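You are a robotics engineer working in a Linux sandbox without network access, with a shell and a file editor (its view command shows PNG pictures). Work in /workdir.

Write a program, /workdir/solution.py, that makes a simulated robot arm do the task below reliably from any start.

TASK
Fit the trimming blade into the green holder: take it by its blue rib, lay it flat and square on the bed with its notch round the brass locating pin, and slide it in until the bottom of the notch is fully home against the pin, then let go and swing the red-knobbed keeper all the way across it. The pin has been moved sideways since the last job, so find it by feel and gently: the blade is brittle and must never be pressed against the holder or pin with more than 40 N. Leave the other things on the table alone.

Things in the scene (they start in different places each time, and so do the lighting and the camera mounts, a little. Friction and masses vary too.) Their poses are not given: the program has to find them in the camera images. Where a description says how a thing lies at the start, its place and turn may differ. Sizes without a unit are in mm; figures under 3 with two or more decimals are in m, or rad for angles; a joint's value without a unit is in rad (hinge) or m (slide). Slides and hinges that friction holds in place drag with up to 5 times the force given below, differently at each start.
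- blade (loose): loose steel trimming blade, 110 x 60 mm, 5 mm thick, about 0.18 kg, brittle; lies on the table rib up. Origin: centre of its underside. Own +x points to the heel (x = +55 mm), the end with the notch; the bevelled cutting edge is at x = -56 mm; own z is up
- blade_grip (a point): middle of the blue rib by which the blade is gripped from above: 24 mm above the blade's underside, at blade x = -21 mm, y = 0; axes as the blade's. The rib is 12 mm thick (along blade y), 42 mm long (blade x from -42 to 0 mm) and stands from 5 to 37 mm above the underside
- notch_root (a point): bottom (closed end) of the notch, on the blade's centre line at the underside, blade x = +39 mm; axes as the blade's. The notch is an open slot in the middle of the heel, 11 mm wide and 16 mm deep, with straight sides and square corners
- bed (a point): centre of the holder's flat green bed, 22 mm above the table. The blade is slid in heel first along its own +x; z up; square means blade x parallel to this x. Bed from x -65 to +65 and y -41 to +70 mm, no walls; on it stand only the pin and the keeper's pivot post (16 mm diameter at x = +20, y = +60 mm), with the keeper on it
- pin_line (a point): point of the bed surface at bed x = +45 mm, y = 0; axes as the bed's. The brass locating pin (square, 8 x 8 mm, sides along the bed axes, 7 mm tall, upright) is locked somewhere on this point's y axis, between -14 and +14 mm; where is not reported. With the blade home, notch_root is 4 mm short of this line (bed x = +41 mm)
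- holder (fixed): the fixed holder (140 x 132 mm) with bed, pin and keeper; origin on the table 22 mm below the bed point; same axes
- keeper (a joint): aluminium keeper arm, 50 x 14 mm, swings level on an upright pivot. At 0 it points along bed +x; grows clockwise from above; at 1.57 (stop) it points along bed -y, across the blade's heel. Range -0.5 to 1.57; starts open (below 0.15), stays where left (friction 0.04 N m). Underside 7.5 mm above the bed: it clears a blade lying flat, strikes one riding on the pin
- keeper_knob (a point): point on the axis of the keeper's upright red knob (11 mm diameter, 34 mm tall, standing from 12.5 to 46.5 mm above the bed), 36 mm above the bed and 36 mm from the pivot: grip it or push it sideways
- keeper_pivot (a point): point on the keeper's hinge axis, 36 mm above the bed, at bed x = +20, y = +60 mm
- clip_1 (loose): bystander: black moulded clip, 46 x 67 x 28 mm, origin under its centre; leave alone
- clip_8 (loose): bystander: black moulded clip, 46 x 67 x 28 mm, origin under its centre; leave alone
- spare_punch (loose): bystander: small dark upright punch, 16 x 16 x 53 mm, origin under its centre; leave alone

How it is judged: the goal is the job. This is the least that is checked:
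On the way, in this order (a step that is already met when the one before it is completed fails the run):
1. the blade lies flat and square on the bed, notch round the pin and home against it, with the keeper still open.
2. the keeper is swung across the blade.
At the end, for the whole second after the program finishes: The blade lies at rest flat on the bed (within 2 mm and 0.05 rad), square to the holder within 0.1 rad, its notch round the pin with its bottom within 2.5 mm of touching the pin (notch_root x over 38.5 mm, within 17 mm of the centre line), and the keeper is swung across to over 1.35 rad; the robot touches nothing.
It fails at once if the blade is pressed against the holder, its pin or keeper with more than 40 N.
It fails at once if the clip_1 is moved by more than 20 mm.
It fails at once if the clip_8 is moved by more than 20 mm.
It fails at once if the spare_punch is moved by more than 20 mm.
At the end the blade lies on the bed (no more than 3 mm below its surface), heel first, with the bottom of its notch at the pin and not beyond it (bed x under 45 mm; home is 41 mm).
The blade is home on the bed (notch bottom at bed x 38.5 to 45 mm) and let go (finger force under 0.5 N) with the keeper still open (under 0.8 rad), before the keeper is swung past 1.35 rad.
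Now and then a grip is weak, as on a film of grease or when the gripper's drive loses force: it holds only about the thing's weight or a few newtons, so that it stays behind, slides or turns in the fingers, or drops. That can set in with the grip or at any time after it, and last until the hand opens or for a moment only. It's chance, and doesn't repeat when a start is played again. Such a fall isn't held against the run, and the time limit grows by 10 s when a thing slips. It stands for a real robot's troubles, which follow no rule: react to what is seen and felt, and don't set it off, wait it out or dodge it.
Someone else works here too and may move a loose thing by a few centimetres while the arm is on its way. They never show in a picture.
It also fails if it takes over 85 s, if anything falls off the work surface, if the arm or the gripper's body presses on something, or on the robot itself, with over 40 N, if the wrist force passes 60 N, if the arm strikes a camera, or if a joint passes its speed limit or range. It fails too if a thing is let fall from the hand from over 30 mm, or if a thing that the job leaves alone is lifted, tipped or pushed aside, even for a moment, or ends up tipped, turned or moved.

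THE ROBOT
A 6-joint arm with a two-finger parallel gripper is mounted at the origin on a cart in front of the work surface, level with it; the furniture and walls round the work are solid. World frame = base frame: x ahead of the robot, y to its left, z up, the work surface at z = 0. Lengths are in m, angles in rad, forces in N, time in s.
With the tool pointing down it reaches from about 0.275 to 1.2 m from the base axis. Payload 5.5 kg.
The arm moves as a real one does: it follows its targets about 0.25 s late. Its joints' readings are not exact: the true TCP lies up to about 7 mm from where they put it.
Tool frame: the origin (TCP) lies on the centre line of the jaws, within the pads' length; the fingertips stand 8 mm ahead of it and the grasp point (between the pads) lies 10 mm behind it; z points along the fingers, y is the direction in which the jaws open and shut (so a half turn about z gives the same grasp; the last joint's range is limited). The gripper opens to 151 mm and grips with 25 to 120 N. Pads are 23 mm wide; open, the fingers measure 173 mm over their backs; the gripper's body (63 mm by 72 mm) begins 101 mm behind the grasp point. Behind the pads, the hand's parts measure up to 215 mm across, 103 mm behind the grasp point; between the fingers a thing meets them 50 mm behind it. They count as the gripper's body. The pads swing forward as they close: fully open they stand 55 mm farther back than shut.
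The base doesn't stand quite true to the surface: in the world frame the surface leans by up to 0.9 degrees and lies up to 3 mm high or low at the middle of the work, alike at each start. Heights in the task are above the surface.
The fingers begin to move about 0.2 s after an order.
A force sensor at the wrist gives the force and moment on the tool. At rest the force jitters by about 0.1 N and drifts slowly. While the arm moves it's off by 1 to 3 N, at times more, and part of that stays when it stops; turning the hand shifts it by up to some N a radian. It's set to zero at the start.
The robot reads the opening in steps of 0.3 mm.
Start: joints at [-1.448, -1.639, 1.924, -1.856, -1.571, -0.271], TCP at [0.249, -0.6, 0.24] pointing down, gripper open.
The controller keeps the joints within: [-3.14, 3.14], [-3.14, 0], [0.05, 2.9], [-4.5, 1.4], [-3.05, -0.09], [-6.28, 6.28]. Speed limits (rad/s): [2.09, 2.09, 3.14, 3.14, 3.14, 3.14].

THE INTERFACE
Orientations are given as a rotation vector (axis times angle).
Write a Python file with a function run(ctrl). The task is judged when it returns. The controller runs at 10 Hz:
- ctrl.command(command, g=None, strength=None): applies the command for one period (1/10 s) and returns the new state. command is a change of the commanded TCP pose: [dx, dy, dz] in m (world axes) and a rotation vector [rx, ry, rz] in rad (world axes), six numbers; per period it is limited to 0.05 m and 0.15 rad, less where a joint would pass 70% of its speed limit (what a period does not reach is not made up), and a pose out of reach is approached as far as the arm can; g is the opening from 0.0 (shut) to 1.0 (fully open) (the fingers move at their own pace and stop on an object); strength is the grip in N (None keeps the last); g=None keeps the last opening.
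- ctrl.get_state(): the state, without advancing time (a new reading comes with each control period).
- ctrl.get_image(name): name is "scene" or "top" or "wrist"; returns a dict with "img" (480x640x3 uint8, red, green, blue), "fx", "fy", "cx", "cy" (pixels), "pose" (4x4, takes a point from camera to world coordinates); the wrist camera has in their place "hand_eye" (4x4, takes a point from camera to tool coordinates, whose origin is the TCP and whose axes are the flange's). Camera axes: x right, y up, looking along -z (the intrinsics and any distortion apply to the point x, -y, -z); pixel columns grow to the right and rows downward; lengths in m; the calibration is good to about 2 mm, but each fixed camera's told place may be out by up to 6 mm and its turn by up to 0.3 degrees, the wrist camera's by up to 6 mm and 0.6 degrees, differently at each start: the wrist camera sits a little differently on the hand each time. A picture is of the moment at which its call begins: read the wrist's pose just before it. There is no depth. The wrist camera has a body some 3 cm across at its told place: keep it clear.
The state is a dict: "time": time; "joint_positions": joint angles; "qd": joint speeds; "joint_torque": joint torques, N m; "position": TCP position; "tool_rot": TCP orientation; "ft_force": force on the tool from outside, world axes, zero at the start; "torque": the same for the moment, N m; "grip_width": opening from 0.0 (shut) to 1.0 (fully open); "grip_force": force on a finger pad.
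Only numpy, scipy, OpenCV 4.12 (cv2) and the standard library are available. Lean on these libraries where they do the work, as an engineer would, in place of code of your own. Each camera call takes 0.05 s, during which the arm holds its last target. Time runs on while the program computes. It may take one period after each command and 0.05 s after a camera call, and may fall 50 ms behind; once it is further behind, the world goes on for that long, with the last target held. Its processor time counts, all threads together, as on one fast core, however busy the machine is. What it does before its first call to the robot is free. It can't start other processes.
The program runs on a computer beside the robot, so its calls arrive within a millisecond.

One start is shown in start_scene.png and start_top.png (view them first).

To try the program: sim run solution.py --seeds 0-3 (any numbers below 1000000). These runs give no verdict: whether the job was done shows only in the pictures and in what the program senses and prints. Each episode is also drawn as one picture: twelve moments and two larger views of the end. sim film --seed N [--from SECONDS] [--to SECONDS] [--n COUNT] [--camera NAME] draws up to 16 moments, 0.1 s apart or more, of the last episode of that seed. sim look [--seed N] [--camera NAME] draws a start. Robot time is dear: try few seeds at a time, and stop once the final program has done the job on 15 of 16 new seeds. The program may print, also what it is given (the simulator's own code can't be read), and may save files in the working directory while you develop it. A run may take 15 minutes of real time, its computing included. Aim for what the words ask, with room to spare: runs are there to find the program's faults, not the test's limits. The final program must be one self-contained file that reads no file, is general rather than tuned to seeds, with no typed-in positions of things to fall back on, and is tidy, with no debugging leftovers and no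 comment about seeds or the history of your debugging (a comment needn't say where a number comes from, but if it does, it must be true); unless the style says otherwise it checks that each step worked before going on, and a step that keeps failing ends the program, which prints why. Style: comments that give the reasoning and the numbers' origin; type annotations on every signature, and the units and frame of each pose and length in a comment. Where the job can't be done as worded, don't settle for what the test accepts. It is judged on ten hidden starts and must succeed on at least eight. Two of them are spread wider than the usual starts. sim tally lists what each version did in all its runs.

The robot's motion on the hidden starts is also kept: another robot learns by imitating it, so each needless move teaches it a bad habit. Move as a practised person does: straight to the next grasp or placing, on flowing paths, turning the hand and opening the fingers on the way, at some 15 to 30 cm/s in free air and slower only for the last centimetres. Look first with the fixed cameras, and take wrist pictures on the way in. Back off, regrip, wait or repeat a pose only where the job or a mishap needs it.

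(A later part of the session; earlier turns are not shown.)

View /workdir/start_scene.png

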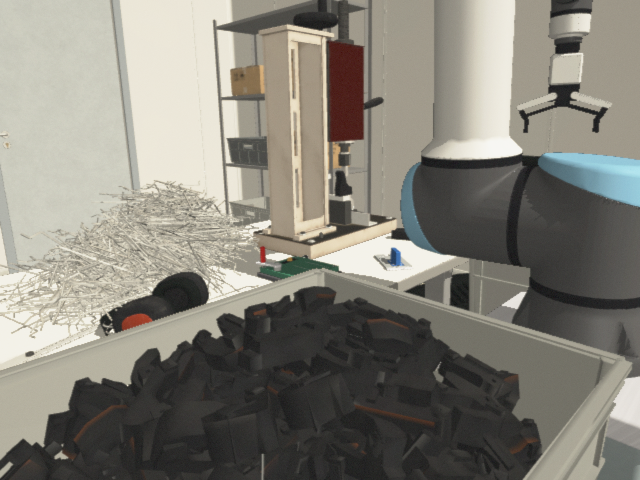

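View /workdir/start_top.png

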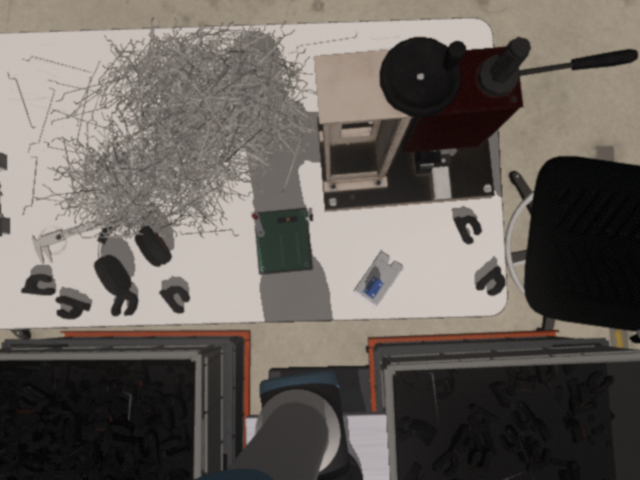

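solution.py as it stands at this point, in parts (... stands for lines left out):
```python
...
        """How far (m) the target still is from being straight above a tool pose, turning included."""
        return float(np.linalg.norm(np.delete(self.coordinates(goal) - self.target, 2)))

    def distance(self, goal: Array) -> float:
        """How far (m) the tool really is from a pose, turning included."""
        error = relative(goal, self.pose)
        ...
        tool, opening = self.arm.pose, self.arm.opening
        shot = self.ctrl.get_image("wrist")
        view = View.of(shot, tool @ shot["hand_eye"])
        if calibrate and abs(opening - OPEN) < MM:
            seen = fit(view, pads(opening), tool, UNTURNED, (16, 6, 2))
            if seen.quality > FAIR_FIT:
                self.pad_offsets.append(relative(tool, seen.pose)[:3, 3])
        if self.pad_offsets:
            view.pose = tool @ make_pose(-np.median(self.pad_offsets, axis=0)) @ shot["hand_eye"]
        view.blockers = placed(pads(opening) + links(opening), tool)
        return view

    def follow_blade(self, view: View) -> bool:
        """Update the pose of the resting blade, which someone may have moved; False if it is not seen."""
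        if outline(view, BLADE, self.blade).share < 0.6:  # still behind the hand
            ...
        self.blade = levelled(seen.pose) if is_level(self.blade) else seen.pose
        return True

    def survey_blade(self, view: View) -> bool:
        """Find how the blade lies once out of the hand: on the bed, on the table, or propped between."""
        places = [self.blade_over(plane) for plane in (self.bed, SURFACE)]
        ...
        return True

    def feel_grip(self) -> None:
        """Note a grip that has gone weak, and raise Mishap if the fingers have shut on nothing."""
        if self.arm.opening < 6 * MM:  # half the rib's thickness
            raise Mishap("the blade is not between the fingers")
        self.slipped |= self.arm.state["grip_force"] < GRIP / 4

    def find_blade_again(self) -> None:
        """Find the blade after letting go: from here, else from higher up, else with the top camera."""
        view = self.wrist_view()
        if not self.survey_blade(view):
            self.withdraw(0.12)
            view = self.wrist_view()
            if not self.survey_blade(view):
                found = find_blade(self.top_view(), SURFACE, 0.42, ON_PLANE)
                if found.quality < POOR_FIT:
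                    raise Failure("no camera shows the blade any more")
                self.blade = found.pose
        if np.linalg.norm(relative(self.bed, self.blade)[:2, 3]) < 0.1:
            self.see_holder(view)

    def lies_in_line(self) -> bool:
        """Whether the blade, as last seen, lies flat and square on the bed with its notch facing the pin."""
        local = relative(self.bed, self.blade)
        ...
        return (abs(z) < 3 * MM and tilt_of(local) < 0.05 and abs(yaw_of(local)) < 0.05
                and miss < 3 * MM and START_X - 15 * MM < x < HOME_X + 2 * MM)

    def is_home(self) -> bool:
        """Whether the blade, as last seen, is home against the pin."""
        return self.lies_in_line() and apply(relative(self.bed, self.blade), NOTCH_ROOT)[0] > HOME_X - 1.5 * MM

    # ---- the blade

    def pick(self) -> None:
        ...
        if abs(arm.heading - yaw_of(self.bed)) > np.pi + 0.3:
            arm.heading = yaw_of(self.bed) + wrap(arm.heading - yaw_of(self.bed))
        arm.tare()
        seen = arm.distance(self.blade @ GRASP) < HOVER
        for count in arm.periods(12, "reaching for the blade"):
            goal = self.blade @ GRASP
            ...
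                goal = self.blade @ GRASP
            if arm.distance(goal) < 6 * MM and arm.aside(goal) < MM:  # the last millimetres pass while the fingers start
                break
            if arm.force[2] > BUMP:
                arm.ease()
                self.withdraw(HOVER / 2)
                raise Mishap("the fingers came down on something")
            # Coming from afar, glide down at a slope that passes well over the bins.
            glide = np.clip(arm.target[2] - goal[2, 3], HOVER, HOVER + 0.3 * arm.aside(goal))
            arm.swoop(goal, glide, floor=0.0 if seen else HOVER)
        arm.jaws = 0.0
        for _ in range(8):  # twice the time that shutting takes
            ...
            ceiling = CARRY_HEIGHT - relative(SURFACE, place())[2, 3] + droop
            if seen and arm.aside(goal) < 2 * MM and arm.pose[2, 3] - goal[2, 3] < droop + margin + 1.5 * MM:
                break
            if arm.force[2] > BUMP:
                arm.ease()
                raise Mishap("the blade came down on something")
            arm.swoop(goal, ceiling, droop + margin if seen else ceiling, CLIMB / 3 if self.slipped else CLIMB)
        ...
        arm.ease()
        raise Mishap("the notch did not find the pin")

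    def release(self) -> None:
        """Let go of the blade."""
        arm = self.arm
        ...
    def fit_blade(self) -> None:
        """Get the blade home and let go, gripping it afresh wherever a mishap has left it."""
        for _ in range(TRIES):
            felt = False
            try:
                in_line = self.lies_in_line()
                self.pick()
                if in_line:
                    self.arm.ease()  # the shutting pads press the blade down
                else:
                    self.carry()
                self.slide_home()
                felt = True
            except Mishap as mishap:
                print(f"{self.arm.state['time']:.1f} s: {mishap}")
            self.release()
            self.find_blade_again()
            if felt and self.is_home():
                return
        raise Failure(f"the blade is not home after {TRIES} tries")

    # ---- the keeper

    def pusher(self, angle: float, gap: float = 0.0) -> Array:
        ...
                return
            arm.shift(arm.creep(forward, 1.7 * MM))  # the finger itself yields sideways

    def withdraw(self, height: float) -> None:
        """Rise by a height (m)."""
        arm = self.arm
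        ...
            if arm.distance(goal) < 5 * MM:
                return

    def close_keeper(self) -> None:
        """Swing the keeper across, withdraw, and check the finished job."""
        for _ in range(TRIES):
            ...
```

```bash
cd /workdir; python3 - <<'E'
t=open('solution.py').read()
def rep(a,b):
    global t
    assert t.count(a)==1,a
    t=t.replace(a,b)
def between(a,b,new):
    global t
    i=t.index(a);j=t.index(b,i);t=t[:i]+new+t[j:]
between("    def follow_blade","    def survey_blade",'''    def follow_blade(self, view: View, usual: float) -> float:
        """Update the pose of the resting blade; returns the fit's quality, or 0 if the blade is not seen.

        If the fit is clearly worse than the `usual` quality, someone may have moved the blade.
        """
        if outline(view, BLADE, self.blade).share < 0.6:  # still behind the hand
            return 0.0
        ties = RESTING if is_level(self.blade) else PROPPED
        seen = fit(view, BLADE, self.blade, ties, (8, 4, 2))
        if seen.quality < min(GOOD_FIT, usual - 0.1):
            found = find_blade(view, self.blade, 0.12, ties)
            # Only a clearly better fit may send the hand round to a very different turn.
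            turned = abs(yaw_of(relative(self.blade, found.pose))) > 0.5
            if found.quality > (max(seen.quality, FAIR_FIT) + 0.12 if turned else seen.quality):
                seen = found
        if seen.quality < FAIR_FIT:
            return 0.0
        self.blade = levelled(seen.pose) if is_level(self.blade) else seen.pose
        return seen.quality

''')
rep("HELD = np","PROPPED = np.array([1, 1, 500, 40, 40, 0.1])  # averages a slanting blade's pose over several pictures\nHELD = np")
between("    def find_blade_again","    def lies_in_line",'''    def find_blade_again(self) -> None:
        """Find the blade after a mishap: from here, or else from high over the place where it was lost."""
        view = self.wrist_view()
        if not self.survey_blade(view):
            # From a little behind the grasp, the fingers do not hide the blade.
            self.move_to(self.blade_over(SURFACE) @ make_pose((-0.04, 0, 2 * HOVER)) @ GRASP)
            view = self.wrist_view()
            if not self.survey_blade(view):
                raise Failure("the blade is not to be seen any more")
        if np.linalg.norm(relative(self.bed, self.blade)[:2, 3]) < 0.1:
            self.see_holder(view)

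''')
between("    def is_home","    # ---- the blade",'''    def stayed_home(self) -> bool:
        """Check by eye a blade that was felt to be home; True unless a picture shows that it is not."""
        view = self.wrist_view()
        self.see_holder(view)
        seen = fit(view, BLADE, self.blade_over(self.bed), RESTING, (8, 4, 2))
        if seen.quality < GOOD_FIT:  # too much is hidden to overrule the feel
            return True
        self.blade = levelled(seen.pose)
        return self.lies_in_line() and apply(relative(self.bed, self.blade), NOTCH_ROOT)[0] > HOME_X - 1.5 * MM

''')
rep('''            raise Mishap("the blade is not between the fingers")
''','''            raise Mishap("the blade is not between the fingers")
        self.blade = self.arm.pose @ self.in_hand
''')
rep('''"""Note a grip that has gone weak, and raise Mishap if the fingers have shut on nothing."""''','''"""Carry the blade's pose along with the hand and note a weak grip; raises Mishap if it is gone."""''')
between("        seen = arm.distance(self.blade @ GRASP) < HOVER","            if arm.force[2] > BUMP:\n                arm.ease()\n                self.withdraw",'''        # Of the last good picture. The hand stays high until there is one, unless it is already low.
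        quality = 1.0 if arm.distance(self.blade @ GRASP) < HOVER else 0.0
        for count in arm.periods(12, "reaching for the blade"):
            goal = self.blade @ GRASP
            above = arm.pose[2, 3] - goal[2, 3]
            if (count + 1) % LOOK_EVERY == 0 and arm.aside(goal) < 0.15 and above > 20 * MM:
                quality = self.follow_blade(self.wrist_view(calibrate=True), quality or 1.0) or quality
                if not quality and arm.distance(make_pose((0, 0, HOVER)) @ goal) < 3 * MM:
                    raise Mishap("the blade is not where it was last seen")
                goal = self.blade @ GRASP
            if arm.aimed_at(goal) and arm.distance(goal) < 6 * MM:  # the rest passes while the fingers start
                break
''')
rep("floor=0.0 if seen else HOVER)","floor=0.0 if quality else HOVER)")
rep('''    def distance(self, goal''','''    def aimed_at(self, goal: Array) -> bool:
        """Whether the target has arrived at a tool pose, though the tool may still be following."""
        return bool(np.linalg.norm(self.coordinates(goal) - self.target) < 0.5 * MM)

    def distance(self, goal''')
rep('''        if calibrate and abs(opening - OPEN) < MM:
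            seen = fit(view, pads(opening), tool, UNTURNED, (16, 6, 2))
            if seen.quality > FAIR_FIT:
                self.pad_offsets.append(relative(tool, seen.pose)[:3, 3])''','''        if calibrate and abs(opening - OPEN) < MM and len(self.pad_offsets) < 5:
            seen = fit(view, pads(opening), tool, UNTURNED, (16, 6, 2))
            offset = relative(tool, seen.pose)[:3, 3]
            if seen.quality > FAIR_FIT and np.linalg.norm(offset) < 12 * MM:  # the most it can be out
                self.pad_offsets.append(offset)''')
between("    def withdraw","    def close_keeper","")
rep('''    def release(self)''','''    def move_to(self, goal: Array) -> None:
        """Take the empty hand to a tool pose overhead, rising before it travels."""
        for _ in self.arm.periods(6, "moving clear"):
            self.arm.swoop(goal, 0.0)
            if self.arm.distance(goal) < 5 * MM:
                return

    def withdraw(self, height: float) -> None:
        """Rise by a height (m), straight up from the target."""
        self.move_to(make_pose(self.arm.lead + (0, 0, height)) @ self.arm.pose)

    def release(self)''')
between("            felt = False\n","        raise Failure(f\"the blade is not home",'''            try:
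                in_line = self.lies_in_line()
                self.pick()
                if in_line:
                    self.arm.ease()  # the shutting pads press the blade down
                else:
                    self.carry()
                self.slide_home()
                self.release()
                if self.stayed_home():
                    return
                raise Mishap("the blade is not home after letting go")
            except Mishap as mishap:
                print(f"{self.arm.state['time']:.1f} s: {mishap}")
                self.release()
                self.find_blade_again()
''')
rep('''            view = self.wrist_view()
            if not (self.survey_blade(view) and self.see_holder(view) and self.is_home()):
                raise Failure("the blade is no longer seen to be home")''','''            if not self.stayed_home():
                raise Failure("the blade moved while the keeper was swung")''')
open('solution.py','w').write(t)
E
cat -n solution.py | sed -n '1,460p'
```

```bash
cd /workdir; cat -n solution.py | sed -n '460,800p'
```

```text
     1	"""Fit the trimming blade into the green holder and swing the keeper across it.
     2	
     3	The top camera finds blade and holder. On the way in, the wrist camera refines both by fitting
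     4	their known shapes to the edges in the picture. The blade is held with its heel towards that
     5	camera, so notch and pin appear in the same picture and calibration errors cancel. The picture
     6	only aims: the bed, the pin and the keeper's stop are each found by feel, at a creep.
     7	
     8	Units are m, rad, N and s unless a comment says mm. A pose is a 4x4 matrix that takes points from
     9	the named thing's frame to the world (base) frame, unless a comment names another frame.
    10	"""
    11	from __future__ import annotations
    12	
    13	import itertools
    14	from dataclasses import dataclass, field
    15	from typing import Any, Callable, Iterable, Iterator, NamedTuple, Sequence
    16	
    17	import cv2
    18	import numpy as np
    19	from scipy.ndimage import maximum_filter1d
    20	from scipy.optimize import least_squares
    21	from scipy.spatial.transform import Rotation
    22	
    23	cv2.setNumThreads(1)  # all threads' time is charged, so a thread pool only adds overhead
    24	
    25	Array = np.ndarray
    26	Vector = Sequence[float] | Array
    27	MM = 1e-3
    28	PERIOD = 0.1  # s, of the controller
    29	
    30	
    31	class Failure(Exception):
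    32	    """A step cannot be done; the program ends and prints why."""
    33	
    34	
    35	class Mishap(Exception):
    36	    """A step went wrong in a way that letting go and gripping afresh can put right."""
    37	
    38	
    39	# ------------------------------------------------------------------------------------------ poses
    40	
    41	def make_pose(position: Vector = (0, 0, 0), rotvec: Vector = (0, 0, 0)) -> Array:
    42	    """Pose from a position (m) and a rotation vector (rad), both in the parent frame."""
    43	    pose = np.eye(4)
    44	    pose[:3, :3] = cv2.Rodrigues(np.array(rotvec, float))[0]
    45	    pose[:3, 3] = position
    46	    return pose
    47	
    48	
    49	def apply(pose: Array, points: Vector) -> Array:
    50	    """Points (m) taken from the pose's own frame to its parent frame."""
    51	    return np.asarray(points) @ pose[:3, :3].T + pose[:3, 3]
    52	
    53	
    54	def relative(frame: Array, pose: Array) -> Array:
    55	    """The pose expressed in another frame; both are given in the same parent frame."""
    56	    return np.linalg.inv(frame) @ pose
    57	
    58	
    59	def yaw_of(pose: Array) -> float:
    60	    """Heading (rad) of the pose's x axis about the parent's z."""
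    61	    return float(np.arctan2(pose[1, 0], pose[0, 0]))
    62	
    63	
    64	def tilt_of(pose: Array) -> float:
    65	    """Angle (rad) between the pose's z axis and the parent's."""
    66	    return float(np.arccos(np.clip(pose[2, 2], -1, 1)))
    67	
    68	
    69	def wrap(angle: float) -> float:
    70	    """The same angle (rad) within +-pi."""
    71	    return (angle + np.pi) % (2 * np.pi) - np.pi
    72	
    73	
    74	# The work surface as the arm's readings see it (world frame). The task says that it is alike at each
    75	# start; height and lean are a compromise between fingertip touches and wrist views from all round.
    76	SURFACE = make_pose((0.48, 0, 3 * MM), (0.008, -0.003, 0))
    77	DOWN = make_pose(rotvec=(np.pi, 0, 0))  # tool pointing down, its x along the parent's x
    78	
    79	
    80	def levelled(pose: Array) -> Array:
    81	    """The pose turned about its own origin to lie parallel to the work surface."""
    82	    local = relative(SURFACE, pose)
    83	    return SURFACE @ make_pose(local[:3, 3], (0, 0, yaw_of(local)))
    84	
    85	
    86	def is_level(pose: Array) -> bool:
    87	    """Whether a pose is parallel to the work surface, as far as a picture can tell (0.07 rad)."""
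    88	    return tilt_of(relative(SURFACE, pose)) < 0.07
    89	
    90	
    91	# ----------------------------------------------------------------------------------------- shapes
    92	
    93	# Weights on red, green and blue that respond to one colour and not to grey.
    94	RED = np.array([1.0, -1.0, 0.0])
    95	GREEN = np.array([-0.5, 1.0, -0.5])
    96	BLUE = np.array([-0.3, -0.7, 1.0])
    97	BRASS = np.array([0.7, 0.3, -1.0])
    98	DARK = np.full(3, -1 / 3)  # responds to darkness instead
    99	STEEL = np.zeros(3)  # has no colour of its own and may be lighter or darker than the table
   100	
   101	
   102	class Solid(NamedTuple):
   103	    """A convex piece of a thing."""
   104	    corners: Array  # m, in the thing's frame
   105	    colour: Array  # weights whose response falls on crossing the piece's outline outwards
   106	
   107	
   108	def box(x: Vector, y: Vector, z: Vector, colour: Array = STEEL) -> Solid:
   109	    """Box from its extents in mm, in the thing's frame."""
   110	    return Solid(np.array(list(itertools.product(x, y, z))) * MM, colour)
   111	
   112	
   113	def screw(x: float, y: float) -> Solid:
   114	    """One of the flush screw heads, at (x, y) mm in the bed frame."""
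   115	    angles = np.linspace(0, 2 * np.pi, 10, endpoint=False)
   116	    return Solid(np.c_[x + 4.6 * np.cos(angles), y + 4.6 * np.sin(angles), 0 * angles] * MM, -GREEN)
   117	
   118	
   119	# Sizes are the task's; the rib's foot, the pin's slot and the screws were measured in wrist pictures.
   120	# Plate and bed are given by their top faces: their sides are in shade and show no sure outline.
   121	PLATE = [Solid(np.array([(x, y, z) for x, z in ((-56, 1), (-49, 5), (39, 5)) for y in (-30, 30)]) * MM, STEEL),
   122	         box((30, 55), (5.5, 30), (5,)), box((30, 55), (-30, -5.5), (5,))]  # either side of the notch
   123	RIB = [box((-42, 0), (-14, 14), (7,), BLUE),
   124	       box((-41.5, -0.5), (-6, 6), (7, 36.6), BLUE)]  # a little short, for its rounded edges
   125	BLADE = PLATE + RIB
   126	BED = [box((-65, 65), (-41, 70), (0,), GREEN), box((39, 51), (-22, 22), (0,), -GREEN),
   127	       *(screw(x, y) for x in (-58, 58) for y in (-34.5, 63.5))]
   128	UNDERSIDE = box((-56, 55), (-30, 30), (0,)).corners  # blade frame
   129	NOTCH_ROOT = np.array([39, 0, 0]) * MM  # blade frame
   130	BED_HEIGHT = 22 * MM  # above the table
   131	HOME_X = 41 * MM  # bed x of the notch root when it touches the pin
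   132	MOUTH_X = HOME_X - 16 * MM  # bed x of the notch root when the heel draws level with the pin
   133	PIN_RANGE = 14 * MM  # the pin is within this of the bed's centre line
   134	PIVOT = np.array([20, 60]) * MM  # bed x, y
   135	KNOB_ARM = 36 * MM  # from the pivot to the knob
   136	KEEPER_STOP = 1.57
   137	FULL_OPENING = 151 * MM
   138	TIP_AHEAD = 8 * MM  # tool z of the shut fingertips
   139	PAD_CENTRE = np.array([0, 0, -10]) * MM  # tool frame
   140	
   141	
   142	def pads(opening: float) -> list[Solid]:
   143	    """The two fingertips (tool frame) at an opening in m; their taper was measured in pictures."""
   144	    half = opening / 2 / MM
   145	    # Links of 80 mm give the stated 55 mm of retreat at full opening.
   146	    tip = TIP_AHEAD / MM - 80 + np.sqrt(80 ** 2 - half ** 2)
   147	    section = [(half, tip), (half + 8.5, tip), (half, tip - 30), (half + 12, tip - 30)]
   148	    return [Solid(np.array([(x, side * y, z) for x in (-12, 12) for y, z in section]) * MM, DARK)
   149	            for side in (-1, 1)]
   150	
   151	
   152	def links(opening: float) -> list[Solid]:
   153	    """Boxes (tool frame) round the links behind the pads, for the small openings used here (m)."""
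   154	    half = opening / 2 / MM
   155	    return [box((-14, 14), (side * (half + inner), side * (half + outer)), (front, -110))
   156	            for side in (-1, 1) for inner, outer, front in ((2, 20, -28), (20, 38, -35))]
   157	
   158	
   159	def placed(shape: Sequence[Solid], pose: Array) -> list[Array]:
   160	    """World corners (m) of each piece of a shape at a pose."""
   161	    return [apply(pose, solid.corners) for solid in shape]
   162	
   163	
   164	# ----------------------------------------------------------------------------------------- vision
   165	
   166	@dataclass
   167	class View:
   168	    """One picture and the camera that took it."""
   169	    image: Array  # red, green, blue as floats from 0 to 255
   170	    focal: Array  # pixels
   171	    centre: Array  # pixels
   172	    pose: Array  # camera to world
   173	    black: float  # level below which a pixel belongs to a black thing
   174	    blockers: list[Array] = field(default_factory=list)  # world corners (m) of pieces in the way
   175	
   176	    @classmethod
   177	    def of(cls, shot: dict[str, Any], pose: Array) -> View:
   178	        """View from what the controller returns and the camera's pose."""
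   179	        # The brightest part of any picture is the white table, which shows the light's tint.
   180	        white = np.percentile(shot["img"][::8, ::8], 90, axis=(0, 1)) + 1
   181	        image = cv2.transform(shot["img"].astype(np.float32), np.diag(white.mean() / white))
   182	        return cls(image, np.array([shot["fx"], shot["fy"]]), np.array([shot["cx"], shot["cy"]]),
   183	                   pose, 0.27 * white.mean())
   184	
   185	    def project(self, points: Array) -> Array:
   186	        """Pixels (column, row) of world points (m)."""
   187	        local = (points - self.pose[:3, 3]) @ self.pose[:3, :3]
   188	        return self.centre + self.focal * local[..., :2] / local[..., 2:] * (-1, 1)
   189	
   190	    def contains(self, pixels: Array) -> Array:
   191	        """Which pixels lie in the picture, with room round them to measure an edge."""
   192	        return np.all((pixels > 3) & (pixels < np.array(self.image.shape[1::-1]) - 4), axis=-1)
   193	
   194	    def sample(self, pixels: Array) -> Array:
   195	        """Colours at a two-dimensional array of pixels; black outside the picture."""
   196	        return cv2.remap(self.image, pixels.astype(np.float32), None, cv2.INTER_LINEAR)
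   197	
   198	    def plan(self, frame: Array, radius: float, step: float) -> tuple[Array, Array]:
   199	        """The frame's xy plane seen from above, out to a radius at a step (m).
   200	
   201	        Returns the colours and each cell's position (m, in that frame); x runs along the columns.
   202	        """
   203	        ticks = np.arange(-round(radius / step), round(radius / step) + 1) * step
   204	        cells = np.stack(np.meshgrid(ticks, ticks, [0.0]), axis=-1)[:, :, 0]
   205	        return self.sample(self.project(apply(frame, cells))), cells
   206	
   207	
   208	class Hull:
   209	    """The outline of a convex piece in a picture; all lengths in pixels."""
   210	
   211	    def __init__(self, view: View, corners: Array) -> None:
   212	        pixels = view.project(corners)
   213	        self.start = cv2.convexHull(pixels.astype(np.float32), returnPoints=False)[:, 0]
   214	        self.end = np.roll(self.start, -1)
   215	        sides = pixels[self.end] - pixels[self.start]
   216	        self.lengths = np.linalg.norm(sides, axis=1)
   217	        self.normals = sides[:, ::-1] * (1, -1) / self.lengths[:, None]
   218	        self.offsets = np.sum(self.normals * pixels[self.start], axis=1)
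   219	
   220	    def covers(self, pixels: Array, margin: float = 0.0) -> Array:
   221	        """Which pixels lie inside the outline grown by the margin."""
   222	        return (pixels @ self.normals.T - self.offsets).max(axis=1) < margin
   223	
   224	
   225	class Outline(NamedTuple):
   226	    """Points along the part of a shape's outline that should show in a picture."""
   227	    points: Array  # m, in the shape's frame
   228	    normals: Array  # outward unit vectors in the picture
   229	    colours: Array
   230	    share: float  # of the whole outline; the rest is blocked or out of the picture
   231	
   232	
   233	def outline(view: View, shape: Sequence[Solid], pose: Array) -> Outline:
   234	    """The outline of a shape at a pose, with a point about every third pixel."""
   235	    hulls = [Hull(view, corners) for corners in placed(shape, pose)]
   236	    pieces = []
   237	    for solid, hull in zip(shape, hulls):
   238	        counts = np.clip(np.round(hull.lengths / 3), 1, 30).astype(int)
   239	        side = np.repeat(np.arange(len(counts)), counts)
   240	        along = np.concatenate([(np.arange(n) + 0.5) / n for n in counts])[:, None]
   241	        points = solid.corners[hull.start[side]] * (1 - along) + solid.corners[hull.end[side]] * along
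   242	        just_outside = view.project(apply(pose, points)) + hull.normals[side]
   243	        outer = np.ones(len(points), bool)
   244	        for other, other_hull in zip(shape, hulls):
   245	            # Pieces of one colour merge, and the rib hides the steel behind it.
   246	            if other is not solid and (solid.colour is STEEL or other.colour is solid.colour):
   247	                outer &= ~other_hull.covers(just_outside)
   248	        pieces.append(np.c_[points, hull.normals[side], np.tile(solid.colour, (len(side), 1))][outer])
   249	    points, normals, colours = np.split(np.vstack(pieces), [3, 5], axis=1)
   250	    pixels = view.project(apply(pose, points))
   251	    seen = view.contains(pixels)
   252	    for corners in view.blockers:
   253	        seen &= ~Hull(view, corners).covers(pixels, margin=3)
   254	    return Outline(points[seen], normals[seen], colours[seen], float(seen.mean()))
   255	
   256	
   257	def find_edges(view: View, pixels: Array, normals: Array, colours: Array,
   258	               reach: float) -> tuple[Array, Array]:
   259	    """Distance (pixels) along each normal to the likeliest edge within reach, and whether there is one."""
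   260	    offsets = np.arange(-reach - 1, reach + 1.25, 0.5)
   261	    profile = view.sample(pixels[:, None] + offsets[:, None] * normals[:, None])
   262	    drop = profile[:, :-2] - profile[:, 2:]
   263	    strength = np.where(colours.any(axis=1)[:, None],
   264	                        np.einsum("nmc,nc->nm", drop, colours), np.abs(drop.mean(axis=2)))
   265	    before, here, after, offsets = strength[:, :-2], strength[:, 1:-1], strength[:, 2:], offsets[2:-2]
   266	    peak = (here > before) & (here >= after) & (here > 4)  # grey levels; less is mostly noise
   267	    merit = peak * np.sqrt(np.abs(here)) * np.exp(-(offsets / reach) ** 2)
   268	    best = np.arange(len(pixels)), merit.argmax(axis=1)
   269	    bend = np.minimum(before[best] - 2 * here[best] + after[best], -1e-6)  # parabola through the peak
   270	    return offsets[best[1]] + 0.25 * (before[best] - after[best]) / bend, peak[best]
   271	
   272	
   273	class Fit(NamedTuple):
   274	    """Where a shape was seen."""
   275	    pose: Array
   276	    quality: float  # share of the visible outline that lies within a pixel of an edge
   277	
   278	
   279	# How firmly a fit is tied to its first guess: pixels of miss per m (x, y, z) and per rad (about them).
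   280	ON_PLANE = np.array([1, 1, 1e4, 1e3, 1e3, 0.1])  # the top camera is too far off to tell height
   281	RESTING = np.array([1, 1, 2e3, 1e3, 1e3, 0.1])  # on a surface whose height is known to a millimetre or two
   282	LEVEL = np.array([1, 1, 100, 1e3, 1e3, 0.1])
   283	FREE = np.array([1, 1, 50, 10, 10, 0.1])
   284	PROPPED = np.array([1, 1, 500, 40, 40, 0.1])  # averages a slanting blade's pose over several pictures
   285	HELD = np.array([1, 1, 50, 1e3, 30, 0.1])  # the pads let a blade pitch but not roll
   286	UNTURNED = np.array([100, 100, 100, 1e4, 1e4, 1e4])
   287	POOR_FIT, FAIR_FIT, GOOD_FIT = 0.3, 0.45, 0.7  # qualities; even a true fit loses some to shadows
   288	
   289	
   290	def fit(view: View, shape: Sequence[Solid], guess: Array, ties: Array, reaches: Vector) -> Fit:
   291	    """Pull a shape's outline onto the picture's edges, in rounds of shrinking reach (pixels)."""
   292	    change, quality = np.zeros(6), 0.0
   293	    for reach in reaches:
   294	        pose = guess @ make_pose(change[:3], change[3:])
   295	        points, normals, colours, share = outline(view, shape, pose)
   296	        if share < 0.25:
   297	            return Fit(guess, 0.0)
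   298	        pixels = view.project(apply(pose, points))
   299	        shifts, found = find_edges(view, pixels, normals, colours, reach)
   300	        edges = pixels + shifts[:, None] * normals
   301	
   302	        def misses(trial: Array) -> Array:
   303	            moved = view.project(apply(guess @ make_pose(trial[:3], trial[3:]), points))
   304	            return np.sum((moved - edges) * normals, axis=1)
   305	
   306	        def residuals(trial: Array) -> Array:
   307	            # The arc tangent caps the pull of false edges such as shadows.
   308	            return np.r_[found * reach / 4 * np.arctan(misses(trial) * 4 / reach), ties * trial]
   309	
   310	        change = least_squares(residuals, change, method="lm", x_scale=[MM] * 3 + [0.02] * 3,
   311	                               ftol=1e-3, max_nfev=60).x
   312	        # What runs under a black thing is no miss; but a small part fits anywhere, so it counts for less.
   313	        covered = ~found & (view.sample(pixels[None])[0].max(axis=1) < view.black)
   314	        matched = found & (np.abs(misses(change)) < 1)
   315	        quality = float(matched.mean() / max(1 - covered.mean(), 0.5 / share))
   316	    return Fit(guess @ make_pose(change[:3], change[3:]), quality)
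   317	
   318	
   319	def best_of(fits: Iterable[Fit]) -> Fit:
   320	    """The fit that explains most of its outline."""
   321	    return max(fits, key=lambda found: found.quality)
   322	
   323	
   324	def colourfulness(image: Array, colour: Array) -> Array:
   325	    """Response to a colour relative to brightness, so that shadows matter little."""
   326	    return (image @ colour / (image.max(axis=2) + 40)).astype(np.float32)  # 40 damps noise in the dark
   327	
   328	
   329	def find_patch(view: View, frame: Array, radius: float, step: float, colour: Array,
   330	               least: float) -> Array | None:
   331	    """Points (m, in the frame) of the most strongly coloured patch in the frame's xy plane, if any.
   332	
   333	    It is sought out to a radius at a step (m), and its colourfulness must reach `least`.
   334	    """
   335	    image, cells = view.plan(frame, radius, step)
   336	    strength = cv2.GaussianBlur(colourfulness(image, colour), None, 1.0)
   337	    strength[np.linalg.norm(apply(frame, cells)[..., :2], axis=2) < 0.3] = 0  # the arm's own blue caps
   338	    if strength.max() < least:
   339	        return None
   340	    _, labels = cv2.connectedComponents((strength > 0.5 * strength.max()).astype(np.uint8))
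   341	    return cells[labels == labels.flat[strength.argmax()]]
   342	
   343	
   344	def edge_field(grey: Array) -> Array:
   345	    """Edge directions as doubled angles: steps and thin lines count alike, and clutter cancels."""
   346	    gx, gy = cv2.Sobel(grey, -1, 1, 0, scale=1 / 8), cv2.Sobel(grey, -1, 0, 1, scale=1 / 8)
   347	    doubled = np.dstack([gx * gx - gy * gy, 2 * gx * gy]) / (gx * gx + gy * gy + 4)[..., None]
   348	    return cv2.GaussianBlur(doubled, None, 0.7)
   349	
   350	
   351	PLAN_STEP = 2 * MM  # about one pixel of the top camera
   352	TEMPLATE_RADIUS = 34  # cells; takes in the blade's corners, 63 mm from its origin
   353	
   354	
   355	def blade_template(yaw: float) -> Array:
   356	    """The plate's edge directions and the rib's foot, seen from above at a yaw (rad) about its origin."""
   357	    size, zoom = 2 * TEMPLATE_RADIUS + 1, 4
   358	    masks = []
   359	    for shape in (PLATE, RIB):
   360	        canvas = np.zeros((size * zoom, size * zoom), np.float32)
   361	        for corners in placed(shape, make_pose(rotvec=(0, 0, yaw))):
   362	            pixels = np.round((corners[:, :2] / PLAN_STEP + size / 2) * zoom - 0.5).astype(np.int32)
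   363	            cv2.fillConvexPoly(canvas, cv2.convexHull(pixels), 1.0)
   364	        masks.append(cv2.resize(canvas, (size, size), interpolation=cv2.INTER_AREA))
   365	    return np.dstack([edge_field(6 * masks[0]), 0.4 * masks[1]])  # weighed so that neither swamps the other
   366	
   367	
   368	TEMPLATES = {yaw: blade_template(yaw) for yaw in np.radians(np.arange(-180, 180, 6))}
   369	
   370	
   371	def match_blade(view: View, frame: Array) -> list[Array]:
   372	    """The likeliest poses, best first, of a blade flat in the frame's xy plane with its rib near the origin."""
   373	    rib_offset, play = 10, 7  # cells: from the rib's middle to the blade's origin; doubt in the rib's place
   374	    radius = rib_offset + play + TEMPLATE_RADIUS
   375	    image, _ = view.plan(frame @ make_pose((0, 0, 5 * MM)), radius * PLAN_STEP, PLAN_STEP)
   376	    # The rims of black things would drown the steel's faint edges.
   377	    clear = cv2.erode((image.max(axis=2) > view.black).astype(np.float32), np.ones((5, 5)))
   378	    features = np.dstack([edge_field(image.mean(axis=2)) * clear[..., None], colourfulness(image, BLUE)])
   379	    size, scores, poses = 2 * (play + TEMPLATE_RADIUS) + 1, [], []
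   380	    for yaw, template in TEMPLATES.items():
   381	        column, row = np.round(rib_offset * (1 + np.array([np.cos(yaw), np.sin(yaw)]))).astype(int)
   382	        window = features[row:row + size, column:column + size]
   383	        _, score, _, cell = cv2.minMaxLoc(cv2.matchTemplate(window, template, cv2.TM_CCORR))
   384	        origin = (np.add(cell, (column, row)) - rib_offset - play) * PLAN_STEP
   385	        scores.append(score)
   386	        poses.append(frame @ make_pose((*origin, 0), (0, 0, yaw)))
   387	    peaks = np.flatnonzero(scores == maximum_filter1d(scores, 9, mode="wrap"))
   388	    return [poses[index] for index in sorted(peaks, key=lambda index: -scores[index])[:4]]
   389	
   390	
   391	def find_blade(view: View, near: Array, radius: float, ties: Array) -> Fit:
   392	    """Search the xy plane of `near`, out to a radius (m): the blue gives the place, the steel the turn."""
   393	    best = Fit(near, 0.0)
   394	    rib = find_patch(view, near @ make_pose((0, 0, 17 * MM)), radius, 2 * PLAN_STEP, BLUE, 0.08)
   395	    if rib is not None:
   396	        for guess in match_blade(view, near @ make_pose(rib.mean(axis=0))):
   397	            if best.quality < GOOD_FIT:
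   398	                best = best_of([best, fit(view, BLADE, guess, ties, (6, 3, 2))])
   399	    return best
   400	
   401	
   402	def rib_front(view: View, blade: Array) -> float:
   403	    """Blade x (m) at which the blue is seen to end towards the heel; infinite if none shows."""
   404	    blue = find_patch(view, blade @ make_pose((0, 0, 7 * MM)), 25 * MM, 0.5 * MM, BLUE, 0.08)
   405	    return np.inf if blue is None else float(blue[:, 0].max())
   406	
   407	
   408	def find_bed(view: View, radius: float) -> Fit:
   409	    """Search the table out to a radius (m) for the green bed; the red knob tells which way it faces."""
   410	    plane = SURFACE @ make_pose((0, 0, BED_HEIGHT))
   411	    green = find_patch(view, plane, radius, PLAN_STEP, GREEN, 0.08)
   412	    fits = [Fit(plane, 0.0)]
   413	    if green is not None:
   414	        centre, _, degrees = cv2.minAreaRect(green[:, :2].astype(np.float32))
   415	        for turn in np.radians(degrees + np.array([0, 90, 180, 270])):
   416	            guess = plane @ make_pose((*centre, 0), (0, 0, turn)) @ make_pose(-BED[0].corners.mean(axis=0))
   417	            if find_keeper(view, guess) is not None:
   418	                fits.append(fit(view, BED, guess, ON_PLANE, (6, 3, 2)))
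   419	    return best_of(fits)
   420	
   421	
   422	def find_pin(view: View, bed: Array) -> float | None:
   423	    """Bed y (m) of the brass pin, if all of its top shows."""
   424	    step = 0.4 * MM
   425	    brass = find_patch(view, bed @ make_pose((45 * MM, 0, 6 * MM)), PIN_RANGE + 7 * MM, step, BRASS, 0.3)
   426	    if brass is None or abs(brass[:, 0].mean()) > 3 * MM or not 7 * MM < np.ptp(brass[:, 1]) < 11 * MM:
   427	        return None
   428	    return float(brass[:, 1].mean())
   429	
   430	
   431	def find_keeper(view: View, bed: Array) -> float | None:
   432	    """The keeper's angle (rad), if its red knob shows at the right distance from the pivot."""
   433	    middle = 30 * MM  # height of the knob's middle, onto which its outline's centre falls
   434	    red = find_patch(view, bed @ make_pose((*PIVOT, middle)), KNOB_ARM + 25 * MM, MM, RED, 0.15)
   435	    if red is None:
   436	        return None
   437	    x, y, _ = red.mean(axis=0)
   438	    return float(np.arctan2(-y, x)) if abs(np.hypot(x, y) - KNOB_ARM) < 8 * MM else None
   439	
   440	
   441	# -------------------------------------------------------------------------------------------- arm
   442	
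   443	TRAVEL = 0.26  # m/s in free air
   444	CLIMB = 0.20  # m/s up and down
   445	BRAKING = 0.7  # m/s^2; the acceleration allowed is half as much again, so that braking can keep up
   446	LEVER = 0.18  # m/rad: weighs turning against travel, and keeps it under 0.15 rad a period
   447	LAG = 0.24  # s by which the arm trails a steadily moving target
   448	
   449	
   450	def ramp(error: Array, velocity: Array, top_speed: float) -> Array:
   451	    """Next velocity (m/s) on the way to removing an error (m), braking in time to stop on the spot."""
   452	    distance = np.linalg.norm(error) + 1e-9
   453	    stoppable = BRAKING * PERIOD * (np.sqrt(0.25 + 2 * distance / (BRAKING * PERIOD ** 2)) - 0.5)
   454	    change = error / distance * min(top_speed, stoppable, distance / PERIOD) - velocity
   455	    return velocity + change * min(1.0, 1.5 * BRAKING * PERIOD / (np.linalg.norm(change) + 1e-9))
   456	
   457	
   458	class Arm:
   459	    """Moves the tool one period at a time; velocity carries over, so moves flow into each other.
   460
```

```text
   460	
   461	    The tool is steered in six coordinates: its world position (m), and the lean about world x and y
   462	    and the yaw (rad), each times LEVER. Yaw is not wrapped, so the wrist never winds up.
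   463	    """
   464	
   465	    def __init__(self, ctrl: Any) -> None:
   466	        self.ctrl = ctrl
   467	        self.state: dict[str, Any] = ctrl.get_state()
   468	        self.heading = yaw_of(self.pose)  # rad; goals are reached at the yaw nearest to this
   469	        self.target = self.coordinates(self.pose)
   470	        self.velocity = np.zeros(6)
   471	        self.jaws = self.opening  # m, the opening ordered
   472	        self.force_zero = np.zeros(3)
   473	
   474	    @property
   475	    def pose(self) -> Array:
   476	        """Measured pose of the tool."""
   477	        return make_pose(self.state["position"], self.state["tool_rot"])
   478	
   479	    @property
   480	    def opening(self) -> float:
   481	        """Measured opening (m)."""
   482	        return self.state["grip_width"] * FULL_OPENING
   483	
   484	    @property
   485	    def force(self) -> Array:
   486	        """Force on the tool since the last tare (N, world axes)."""
   487	        return self.state["ft_force"] - self.force_zero
   488	
   489	    @property
   490	    def lead(self) -> Array:
   491	        """Target position less measured position (m, world axes)."""
   492	        return self.target[:3] - self.state["position"]
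   493	
   494	    def tare(self) -> None:
   495	        """Take the present force as zero; the reading shifts as the arm moves and turns."""
   496	        self.force_zero = np.array(self.state["ft_force"])
   497	
   498	    def periods(self, seconds: float, doing: str) -> Iterator[int]:
   499	        """Counts the periods of a step, and raises Failure if it takes longer than it may."""
   500	        deadline = self.state["time"] + seconds
   501	        for count in itertools.count():
   502	            if self.state["time"] > deadline:
   503	                raise Failure(f"took over {seconds:g} s {doing}")
   504	            yield count
   505	
   506	    def coordinates(self, pose: Array) -> Array:
   507	        """Steering coordinates of a tool pose."""
   508	        yaw = self.heading + wrap(yaw_of(pose) - self.heading)
   509	        lean = pose[:3, :3] @ (make_pose(rotvec=(0, 0, yaw)) @ DOWN)[:3, :3].T
   510	        return np.r_[pose[:3, 3], LEVER * Rotation.from_matrix(lean).as_rotvec()[:2], LEVER * yaw]
   511	
   512	    def aside(self, goal: Array) -> float:
   513	        """How far (m) the target still is from being straight above a tool pose, turning included."""
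   514	        return float(np.linalg.norm(np.delete(self.coordinates(goal) - self.target, 2)))
   515	
   516	    def aimed_at(self, goal: Array) -> bool:
   517	        """Whether the target has arrived at a tool pose, though the tool may still be following."""
   518	        return bool(np.linalg.norm(self.coordinates(goal) - self.target) < 0.5 * MM)
   519	
   520	    def distance(self, goal: Array) -> float:
   521	        """How far (m) the tool really is from a pose, turning included."""
   522	        error = relative(goal, self.pose)
   523	        return float(np.hypot(np.linalg.norm(error[:3, 3]),
   524	                              LEVER * Rotation.from_matrix(error[:3, :3]).magnitude()))
   525	
   526	    def step(self, change: Array) -> None:
   527	        """Change the target coordinates over one period."""
   528	        old, new = (Rotation.from_rotvec([*turn[:2], 0]) * Rotation.from_euler("z", turn[2])
   529	                    for turn in (self.target[3:] / LEVER, (self.target + change)[3:] / LEVER))
   530	        self.target, self.velocity = self.target + change, change / PERIOD
   531	        self.state = self.ctrl.command(np.r_[change[:3], (new * old.inv()).as_rotvec()],
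   532	                                       self.jaws / FULL_OPENING, GRIP)
   533	
   534	    def steer(self, goal: Array, height: float = 0.0, speed: float = TRAVEL, climb: float = CLIMB) -> None:
   535	        """One period's move towards a height (m) above a tool pose, at up to these speeds (m/s)."""
   536	        error = self.coordinates(goal) - self.target
   537	        error[2] += height
   538	        velocity = np.zeros(6)
   539	        for axes, top_speed in (([0, 1, 3, 4, 5], speed), ([2], climb)):
   540	            velocity[axes] = ramp(error[axes], self.velocity[axes], top_speed)
   541	        self.step(velocity * PERIOD)
   542	
   543	    def swoop(self, goal: Array, ceiling: float, floor: float = 0.0, climb: float = CLIMB) -> None:
   544	        """One period's move up, over and down a steep funnel to a tool pose.
   545	
   546	        It travels at `ceiling` above that pose and comes down as far as `floor` above it (m).
   547	        """
   548	        height = max(min(5 * (self.aside(goal) - 2 * MM), ceiling), floor)
   549	        # Travel may start 15 mm short of the height: that much is gained as it gathers way.
   550	        clear = self.target[2] > goal[2, 3] + height - 15 * MM
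   551	        self.steer(goal, height, TRAVEL if clear else 0.0, climb)
   552	
   553	    def brake(self) -> None:
   554	        """One period of coming to rest: smoothly, except that a descent stops at once."""
   555	        if self.lead[2] < -2 * MM:
   556	            self.ease()
   557	        else:
   558	            self.steer(self.pose, speed=0.0, climb=0.0)
   559	
   560	    def shift(self, offset: Array) -> None:
   561	        """Shift the target position (m, world axes) over one period."""
   562	        self.step(np.r_[offset, 0, 0, 0])
   563	
   564	    def creep(self, direction: Array, lead: float) -> Array:
   565	        """A period's shift (m, world axes) along a unit direction that keeps to a lead (m).
   566	
   567	        The servo yields like a spring of some 15 N/mm, so a short lead bounds the force of a contact.
   568	        """
   569	        stride = lead * PERIOD / LAG
   570	        return direction * np.clip(lead + stride - self.lead @ direction, 0, stride)
   571	
   572	    def ease(self, back: Vector = (0, 0, 0)) -> None:
   573	        """Unload a contact: draw the target back to the tool, and by `back` (m, world axes) beyond."""
   574	        self.shift(np.asarray(back) - self.lead)
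   575	        self.velocity[:] = 0
   576	
   577	
   578	# -------------------------------------------------------------------------------------------- job
   579	
   580	OPEN = 34 * MM  # 11 mm clear of either side of the rib
   581	GRIP = 40.0  # N
   582	# Tool pose in the blade frame: towards the rib's heel end, which is nearest the blade's centre of
   583	# mass, with the fingertips 7 mm above the rib's foot and the camera over the heel.
   584	GRASP = make_pose((-15 * MM, 0, 22 * MM)) @ DOWN
   585	HOVER = 70 * MM  # above the grasp: the fingertips clear the punch (53 mm) and the knob (68.5 mm)
   586	CARRY_HEIGHT = 75 * MM  # of the blade's underside above the table, to clear the same
   587	START_X = MOUTH_X - 4 * MM  # bed x of the notch root as the blade is laid down
   588	LOOK_EVERY = 3  # periods; no oftener, as each picture holds the target for 0.05 s
   589	BUMP = 12.0  # N: well over the sensor's error in motion, so something is in the way
   590	TRIES = 5
   591	
   592	
   593	def pitch_of(in_hand: Array) -> float:
   594	    """How far (rad) a blade's heel droops, from its pose in the tool frame."""
   595	    return float(np.arcsin(in_hand[2, 0]))
   596	
   597	
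   598	def pitched(in_hand: Array, angle: float) -> Array:
   599	    """A blade's pose in the tool frame after its heel has risen by an angle (rad) about the pads."""
   600	    return make_pose(PAD_CENTRE, (0, angle, 0)) @ make_pose(-PAD_CENTRE) @ in_hand
   601	
   602	
   603	class Job:
   604	    """What is known about the scene, and the steps that do the job."""
   605	
   606	    def __init__(self, ctrl: Any) -> None:
   607	        self.ctrl = ctrl
   608	        self.arm = Arm(ctrl)
   609	        view = self.top_view()
   610	        bed, blade = find_bed(view, 0.42), find_blade(view, SURFACE, 0.42, ON_PLANE)
   611	        if bed.quality < POOR_FIT:
   612	            raise Failure("the top camera does not show the green holder with its red knob")
   613	        if blade.quality == 0:  # even a poor fit is a place to take the wrist camera to
   614	            raise Failure("the top camera does not show the blade's blue rib")
   615	        self.bed, self.blade = bed.pose, blade.pose  # poses as last seen
   616	        self.pin_y: float | None = None  # m, bed frame
   617	        self.keeper_angles = [find_keeper(view, self.bed)]  # rad, as seen since it was last pushed
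   618	        self.in_hand = np.linalg.inv(GRASP)  # the held blade's pose in the tool frame
   619	        self.as_gripped = self.in_hand  # the same, just after the fingers shut
   620	        self.front_as_gripped = 0.0  # m, blade frame: what rib_front gave then
   621	        self.slipped = False  # since then
   622	        self.pad_offsets: list[Array] = []  # m, tool frame: where the pads seem to be, less where they are
   623	
   624	    @property
   625	    def keeper(self) -> float:
   626	        """The keeper's angle (rad); the median of three outvotes a picture with the knob half hidden."""
   627	        if not self.keeper_angles:
   628	            raise Failure("the keeper's knob is not to be seen")
   629	        return float(np.median(self.keeper_angles[-3:]))
   630	
   631	    # ---- looking
   632	
   633	    def top_view(self) -> View:
   634	        """A picture from the top camera."""
   635	        shot = self.ctrl.get_image("top")
   636	        return View.of(shot, shot["pose"])
   637	
   638	    def wrist_view(self, calibrate: bool = False) -> View:
   639	        """A picture from the wrist camera, whose told place is corrected by where the pads appear."""
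   640	        tool, opening = self.arm.pose, self.arm.opening
   641	        shot = self.ctrl.get_image("wrist")
   642	        view = View.of(shot, tool @ shot["hand_eye"])
   643	        if calibrate and abs(opening - OPEN) < MM and len(self.pad_offsets) < 5:
   644	            seen = fit(view, pads(opening), tool, UNTURNED, (16, 6, 2))
   645	            offset = relative(tool, seen.pose)[:3, 3]
   646	            if seen.quality > FAIR_FIT and np.linalg.norm(offset) < 12 * MM:  # the most it can be out
   647	                self.pad_offsets.append(offset)
   648	        if self.pad_offsets:
   649	            view.pose = tool @ make_pose(-np.median(self.pad_offsets, axis=0)) @ shot["hand_eye"]
   650	        view.blockers = placed(pads(opening) + links(opening), tool)
   651	        return view
   652	
   653	    def follow_blade(self, view: View, usual: float) -> float:
   654	        """Update the pose of the resting blade; returns the fit's quality, or 0 if the blade is not seen.
   655	
   656	        If the fit is clearly worse than the `usual` quality, someone may have moved the blade.
   657	        """
   658	        if outline(view, BLADE, self.blade).share < 0.6:  # still behind the hand
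   659	            return 0.0
   660	        ties = RESTING if is_level(self.blade) else PROPPED
   661	        seen = fit(view, BLADE, self.blade, ties, (8, 4, 2))
   662	        if seen.quality < min(GOOD_FIT, usual - 0.1):
   663	            found = find_blade(view, self.blade, 0.12, ties)
   664	            # Only a clearly better fit may send the hand round to a very different turn.
   665	            turned = abs(yaw_of(relative(self.blade, found.pose))) > 0.5
   666	            if found.quality > (max(seen.quality, FAIR_FIT) + 0.12 if turned else seen.quality):
   667	                seen = found
   668	        if seen.quality < FAIR_FIT:
   669	            return 0.0
   670	        self.blade = levelled(seen.pose) if is_level(self.blade) else seen.pose
   671	        return seen.quality
   672	
   673	    def survey_blade(self, view: View) -> bool:
   674	        """Find how the blade lies once out of the hand: on the bed, on the table, or propped between."""
   675	        places = [self.blade_over(plane) for plane in (self.bed, SURFACE)]
   676	        flats = [fit(view, BLADE, place, RESTING, (8, 4, 2)) for place in places]
   677	        seen = best_of(flats)
   678	        if seen.quality < 0.8:
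   679	            flats += [find_blade(view, place, 0.18, RESTING) for place in places]
   680	            seen = best_of(flats)
   681	            loose = best_of(fit(view, BLADE, guess, FREE, (16, 8, 4, 2, 2))
   682	                            for guess in (self.blade, *(flat.pose for flat in flats[2:])))
   683	            if loose.quality > seen.quality + 0.08 and not is_level(loose.pose):
   684	                seen = loose
   685	        if seen.quality < FAIR_FIT:
   686	            return False
   687	        self.blade = levelled(seen.pose) if is_level(seen.pose) else seen.pose
   688	        return True
   689	
   690	    def blade_over(self, plane: Array) -> Array:
   691	        """The blade's last pose, put down flat on a frame's xy plane."""
   692	        local = relative(plane, self.blade)
   693	        return plane @ make_pose((*local[:2, 3], 0), (0, 0, yaw_of(local)))
   694	
   695	    def see_held_blade(self, view: View) -> None:
   696	        """Update the blade's pose in the hand, and note whether it has slipped."""
   697	        tool = self.arm.pose
   698	        # Any slide or pitch shifts the rib in the picture, and shadows do not disturb its blue.
   699	        self.slipped |= abs(rib_front(view, tool @ self.as_gripped) - self.front_as_gripped) > 1.8 * MM
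   700	        if self.slipped:
   701	            seen = best_of(fit(view, BLADE, tool @ pitched(self.in_hand, angle), HELD, (16, 8, 4, 2))
   702	                           for angle in (0, -0.25, -0.5))
   703	        else:
   704	            seen = fit(view, BLADE, tool @ self.as_gripped, LEVEL, (3, 2))
   705	        if seen.quality > FAIR_FIT:
   706	            self.in_hand = relative(tool, seen.pose)
   707	        self.blade = tool @ self.in_hand
   708	
   709	    def see_holder(self, view: View) -> bool:
   710	        """Update the bed's pose, the pin's place and the keeper's angle; False if the bed is not seen."""
   711	        view.blockers += placed(BLADE, self.blade)
   712	        seen = fit(view, BED, self.bed, LEVEL, (3, 2))
   713	        if seen.quality < 0.6:  # the top camera and the arm can disagree by two centimetres
   714	            seen = best_of([seen, fit(view, BED, self.bed, LEVEL, (30, 15, 6, 2))])
   715	        if seen.quality < POOR_FIT:
   716	            return False
   717	        self.bed = levelled(seen.pose)
   718	        pin_y, keeper = find_pin(view, self.bed), find_keeper(view, self.bed)
   719	        self.pin_y = self.pin_y if pin_y is None else pin_y
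   720	        self.keeper_angles += [] if keeper is None else [keeper]
   721	        return True
   722	
   723	    def feel_grip(self) -> None:
   724	        """Carry the blade's pose along with the hand and note a weak grip; raises Mishap if it is gone."""
   725	        if self.arm.opening < 6 * MM:  # half the rib's thickness
   726	            raise Mishap("the blade is not between the fingers")
   727	        self.blade = self.arm.pose @ self.in_hand
   728	        self.slipped |= self.arm.state["grip_force"] < GRIP / 4
   729	
   730	    def find_blade_again(self) -> None:
   731	        """Find the blade after a mishap: from here, or else from high over the place where it was lost."""
   732	        view = self.wrist_view()
   733	        if not self.survey_blade(view):
   734	            # From a little behind the grasp, the fingers do not hide the blade.
   735	            self.move_to(self.blade_over(SURFACE) @ make_pose((-0.04, 0, 2 * HOVER)) @ GRASP)
   736	            view = self.wrist_view()
   737	            if not self.survey_blade(view):
   738	                raise Failure("the blade is not to be seen any more")
   739	        if np.linalg.norm(relative(self.bed, self.blade)[:2, 3]) < 0.1:
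   740	            self.see_holder(view)
   741	
   742	    def lies_in_line(self) -> bool:
   743	        """Whether the blade, as last seen, lies flat and square on the bed with its notch facing the pin."""
   744	        local = relative(self.bed, self.blade)
   745	        x, y, z = apply(local, NOTCH_ROOT)
   746	        miss = abs(y) - PIN_RANGE if self.pin_y is None else abs(y - self.pin_y)
   747	        return (abs(z) < 3 * MM and tilt_of(local) < 0.05 and abs(yaw_of(local)) < 0.05
   748	                and miss < 3 * MM and START_X - 15 * MM < x < HOME_X + 2 * MM)
   749	
   750	    def stayed_home(self) -> bool:
   751	        """Check by eye a blade that was felt to be home; True unless a picture shows that it is not."""
   752	        view = self.wrist_view()
   753	        self.see_holder(view)
   754	        seen = fit(view, BLADE, self.blade_over(self.bed), RESTING, (8, 4, 2))
   755	        if seen.quality < GOOD_FIT:  # too much is hidden to overrule the feel
   756	            return True
   757	        self.blade = levelled(seen.pose)
   758	        return self.lies_in_line() and apply(relative(self.bed, self.blade), NOTCH_ROOT)[0] > HOME_X - 1.5 * MM
   759	
   760	    # ---- the blade
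   761	
   762	    def pick(self) -> None:
   763	        """Swoop down on the rib, following the blade in the wrist pictures, and grip it."""
   764	        arm = self.arm
   765	        arm.jaws = OPEN
   766	        # Turn the short way, unless that leaves well over half a turn to make with the blade.
   767	        arm.heading = arm.target[5] / LEVER + wrap(yaw_of(self.blade) - arm.target[5] / LEVER)
   768	        if abs(arm.heading - yaw_of(self.bed)) > np.pi + 0.3:
   769	            arm.heading = yaw_of(self.bed) + wrap(arm.heading - yaw_of(self.bed))
   770	        arm.tare()
   771	        # Of the last good picture. The hand stays high until there is one, unless it is already low.
   772	        quality = 1.0 if arm.distance(self.blade @ GRASP) < HOVER else 0.0
   773	        for count in arm.periods(12, "reaching for the blade"):
   774	            goal = self.blade @ GRASP
   775	            above = arm.pose[2, 3] - goal[2, 3]
   776	            if (count + 1) % LOOK_EVERY == 0 and arm.aside(goal) < 0.15 and above > 20 * MM:
   777	                quality = self.follow_blade(self.wrist_view(calibrate=True), quality or 1.0) or quality
   778	                if not quality and arm.distance(make_pose((0, 0, HOVER)) @ goal) < 3 * MM:
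   779	                    raise Mishap("the blade is not where it was last seen")
   780	                goal = self.blade @ GRASP
   781	            if arm.aimed_at(goal) and arm.distance(goal) < 6 * MM:  # the rest passes while the fingers start
   782	                break
   783	            if arm.force[2] > BUMP:
   784	                arm.ease()
   785	                self.withdraw(HOVER / 2)
   786	                raise Mishap("the fingers came down on something")
   787	            # Coming from afar, glide down at a slope that passes well over the bins.
   788	            glide = np.clip(arm.target[2] - goal[2, 3], HOVER, HOVER + 0.3 * arm.aside(goal))
   789	            arm.swoop(goal, glide, floor=0.0 if quality else HOVER)
   790	        arm.jaws = 0.0
   791	        for _ in range(8):  # twice the time that shutting takes
   792	            arm.steer(goal)
   793	            if arm.opening < 14 * MM and arm.state["grip_force"] > GRIP / 2:
   794	                break
   795	        # The pads have squared the rib up, so only its place in the hand is in doubt.
   796	        tool, view = arm.pose, self.wrist_view()
   797	        self.blade = fit(view, BLADE, tool @ np.linalg.inv(GRASP), RESTING, (8, 4, 2)).pose
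   798	        self.in_hand = self.as_gripped = relative(tool, self.blade)
   799	        self.front_as_gripped, self.slipped = rib_front(view, self.blade), False
   800	        self.feel_grip()
```

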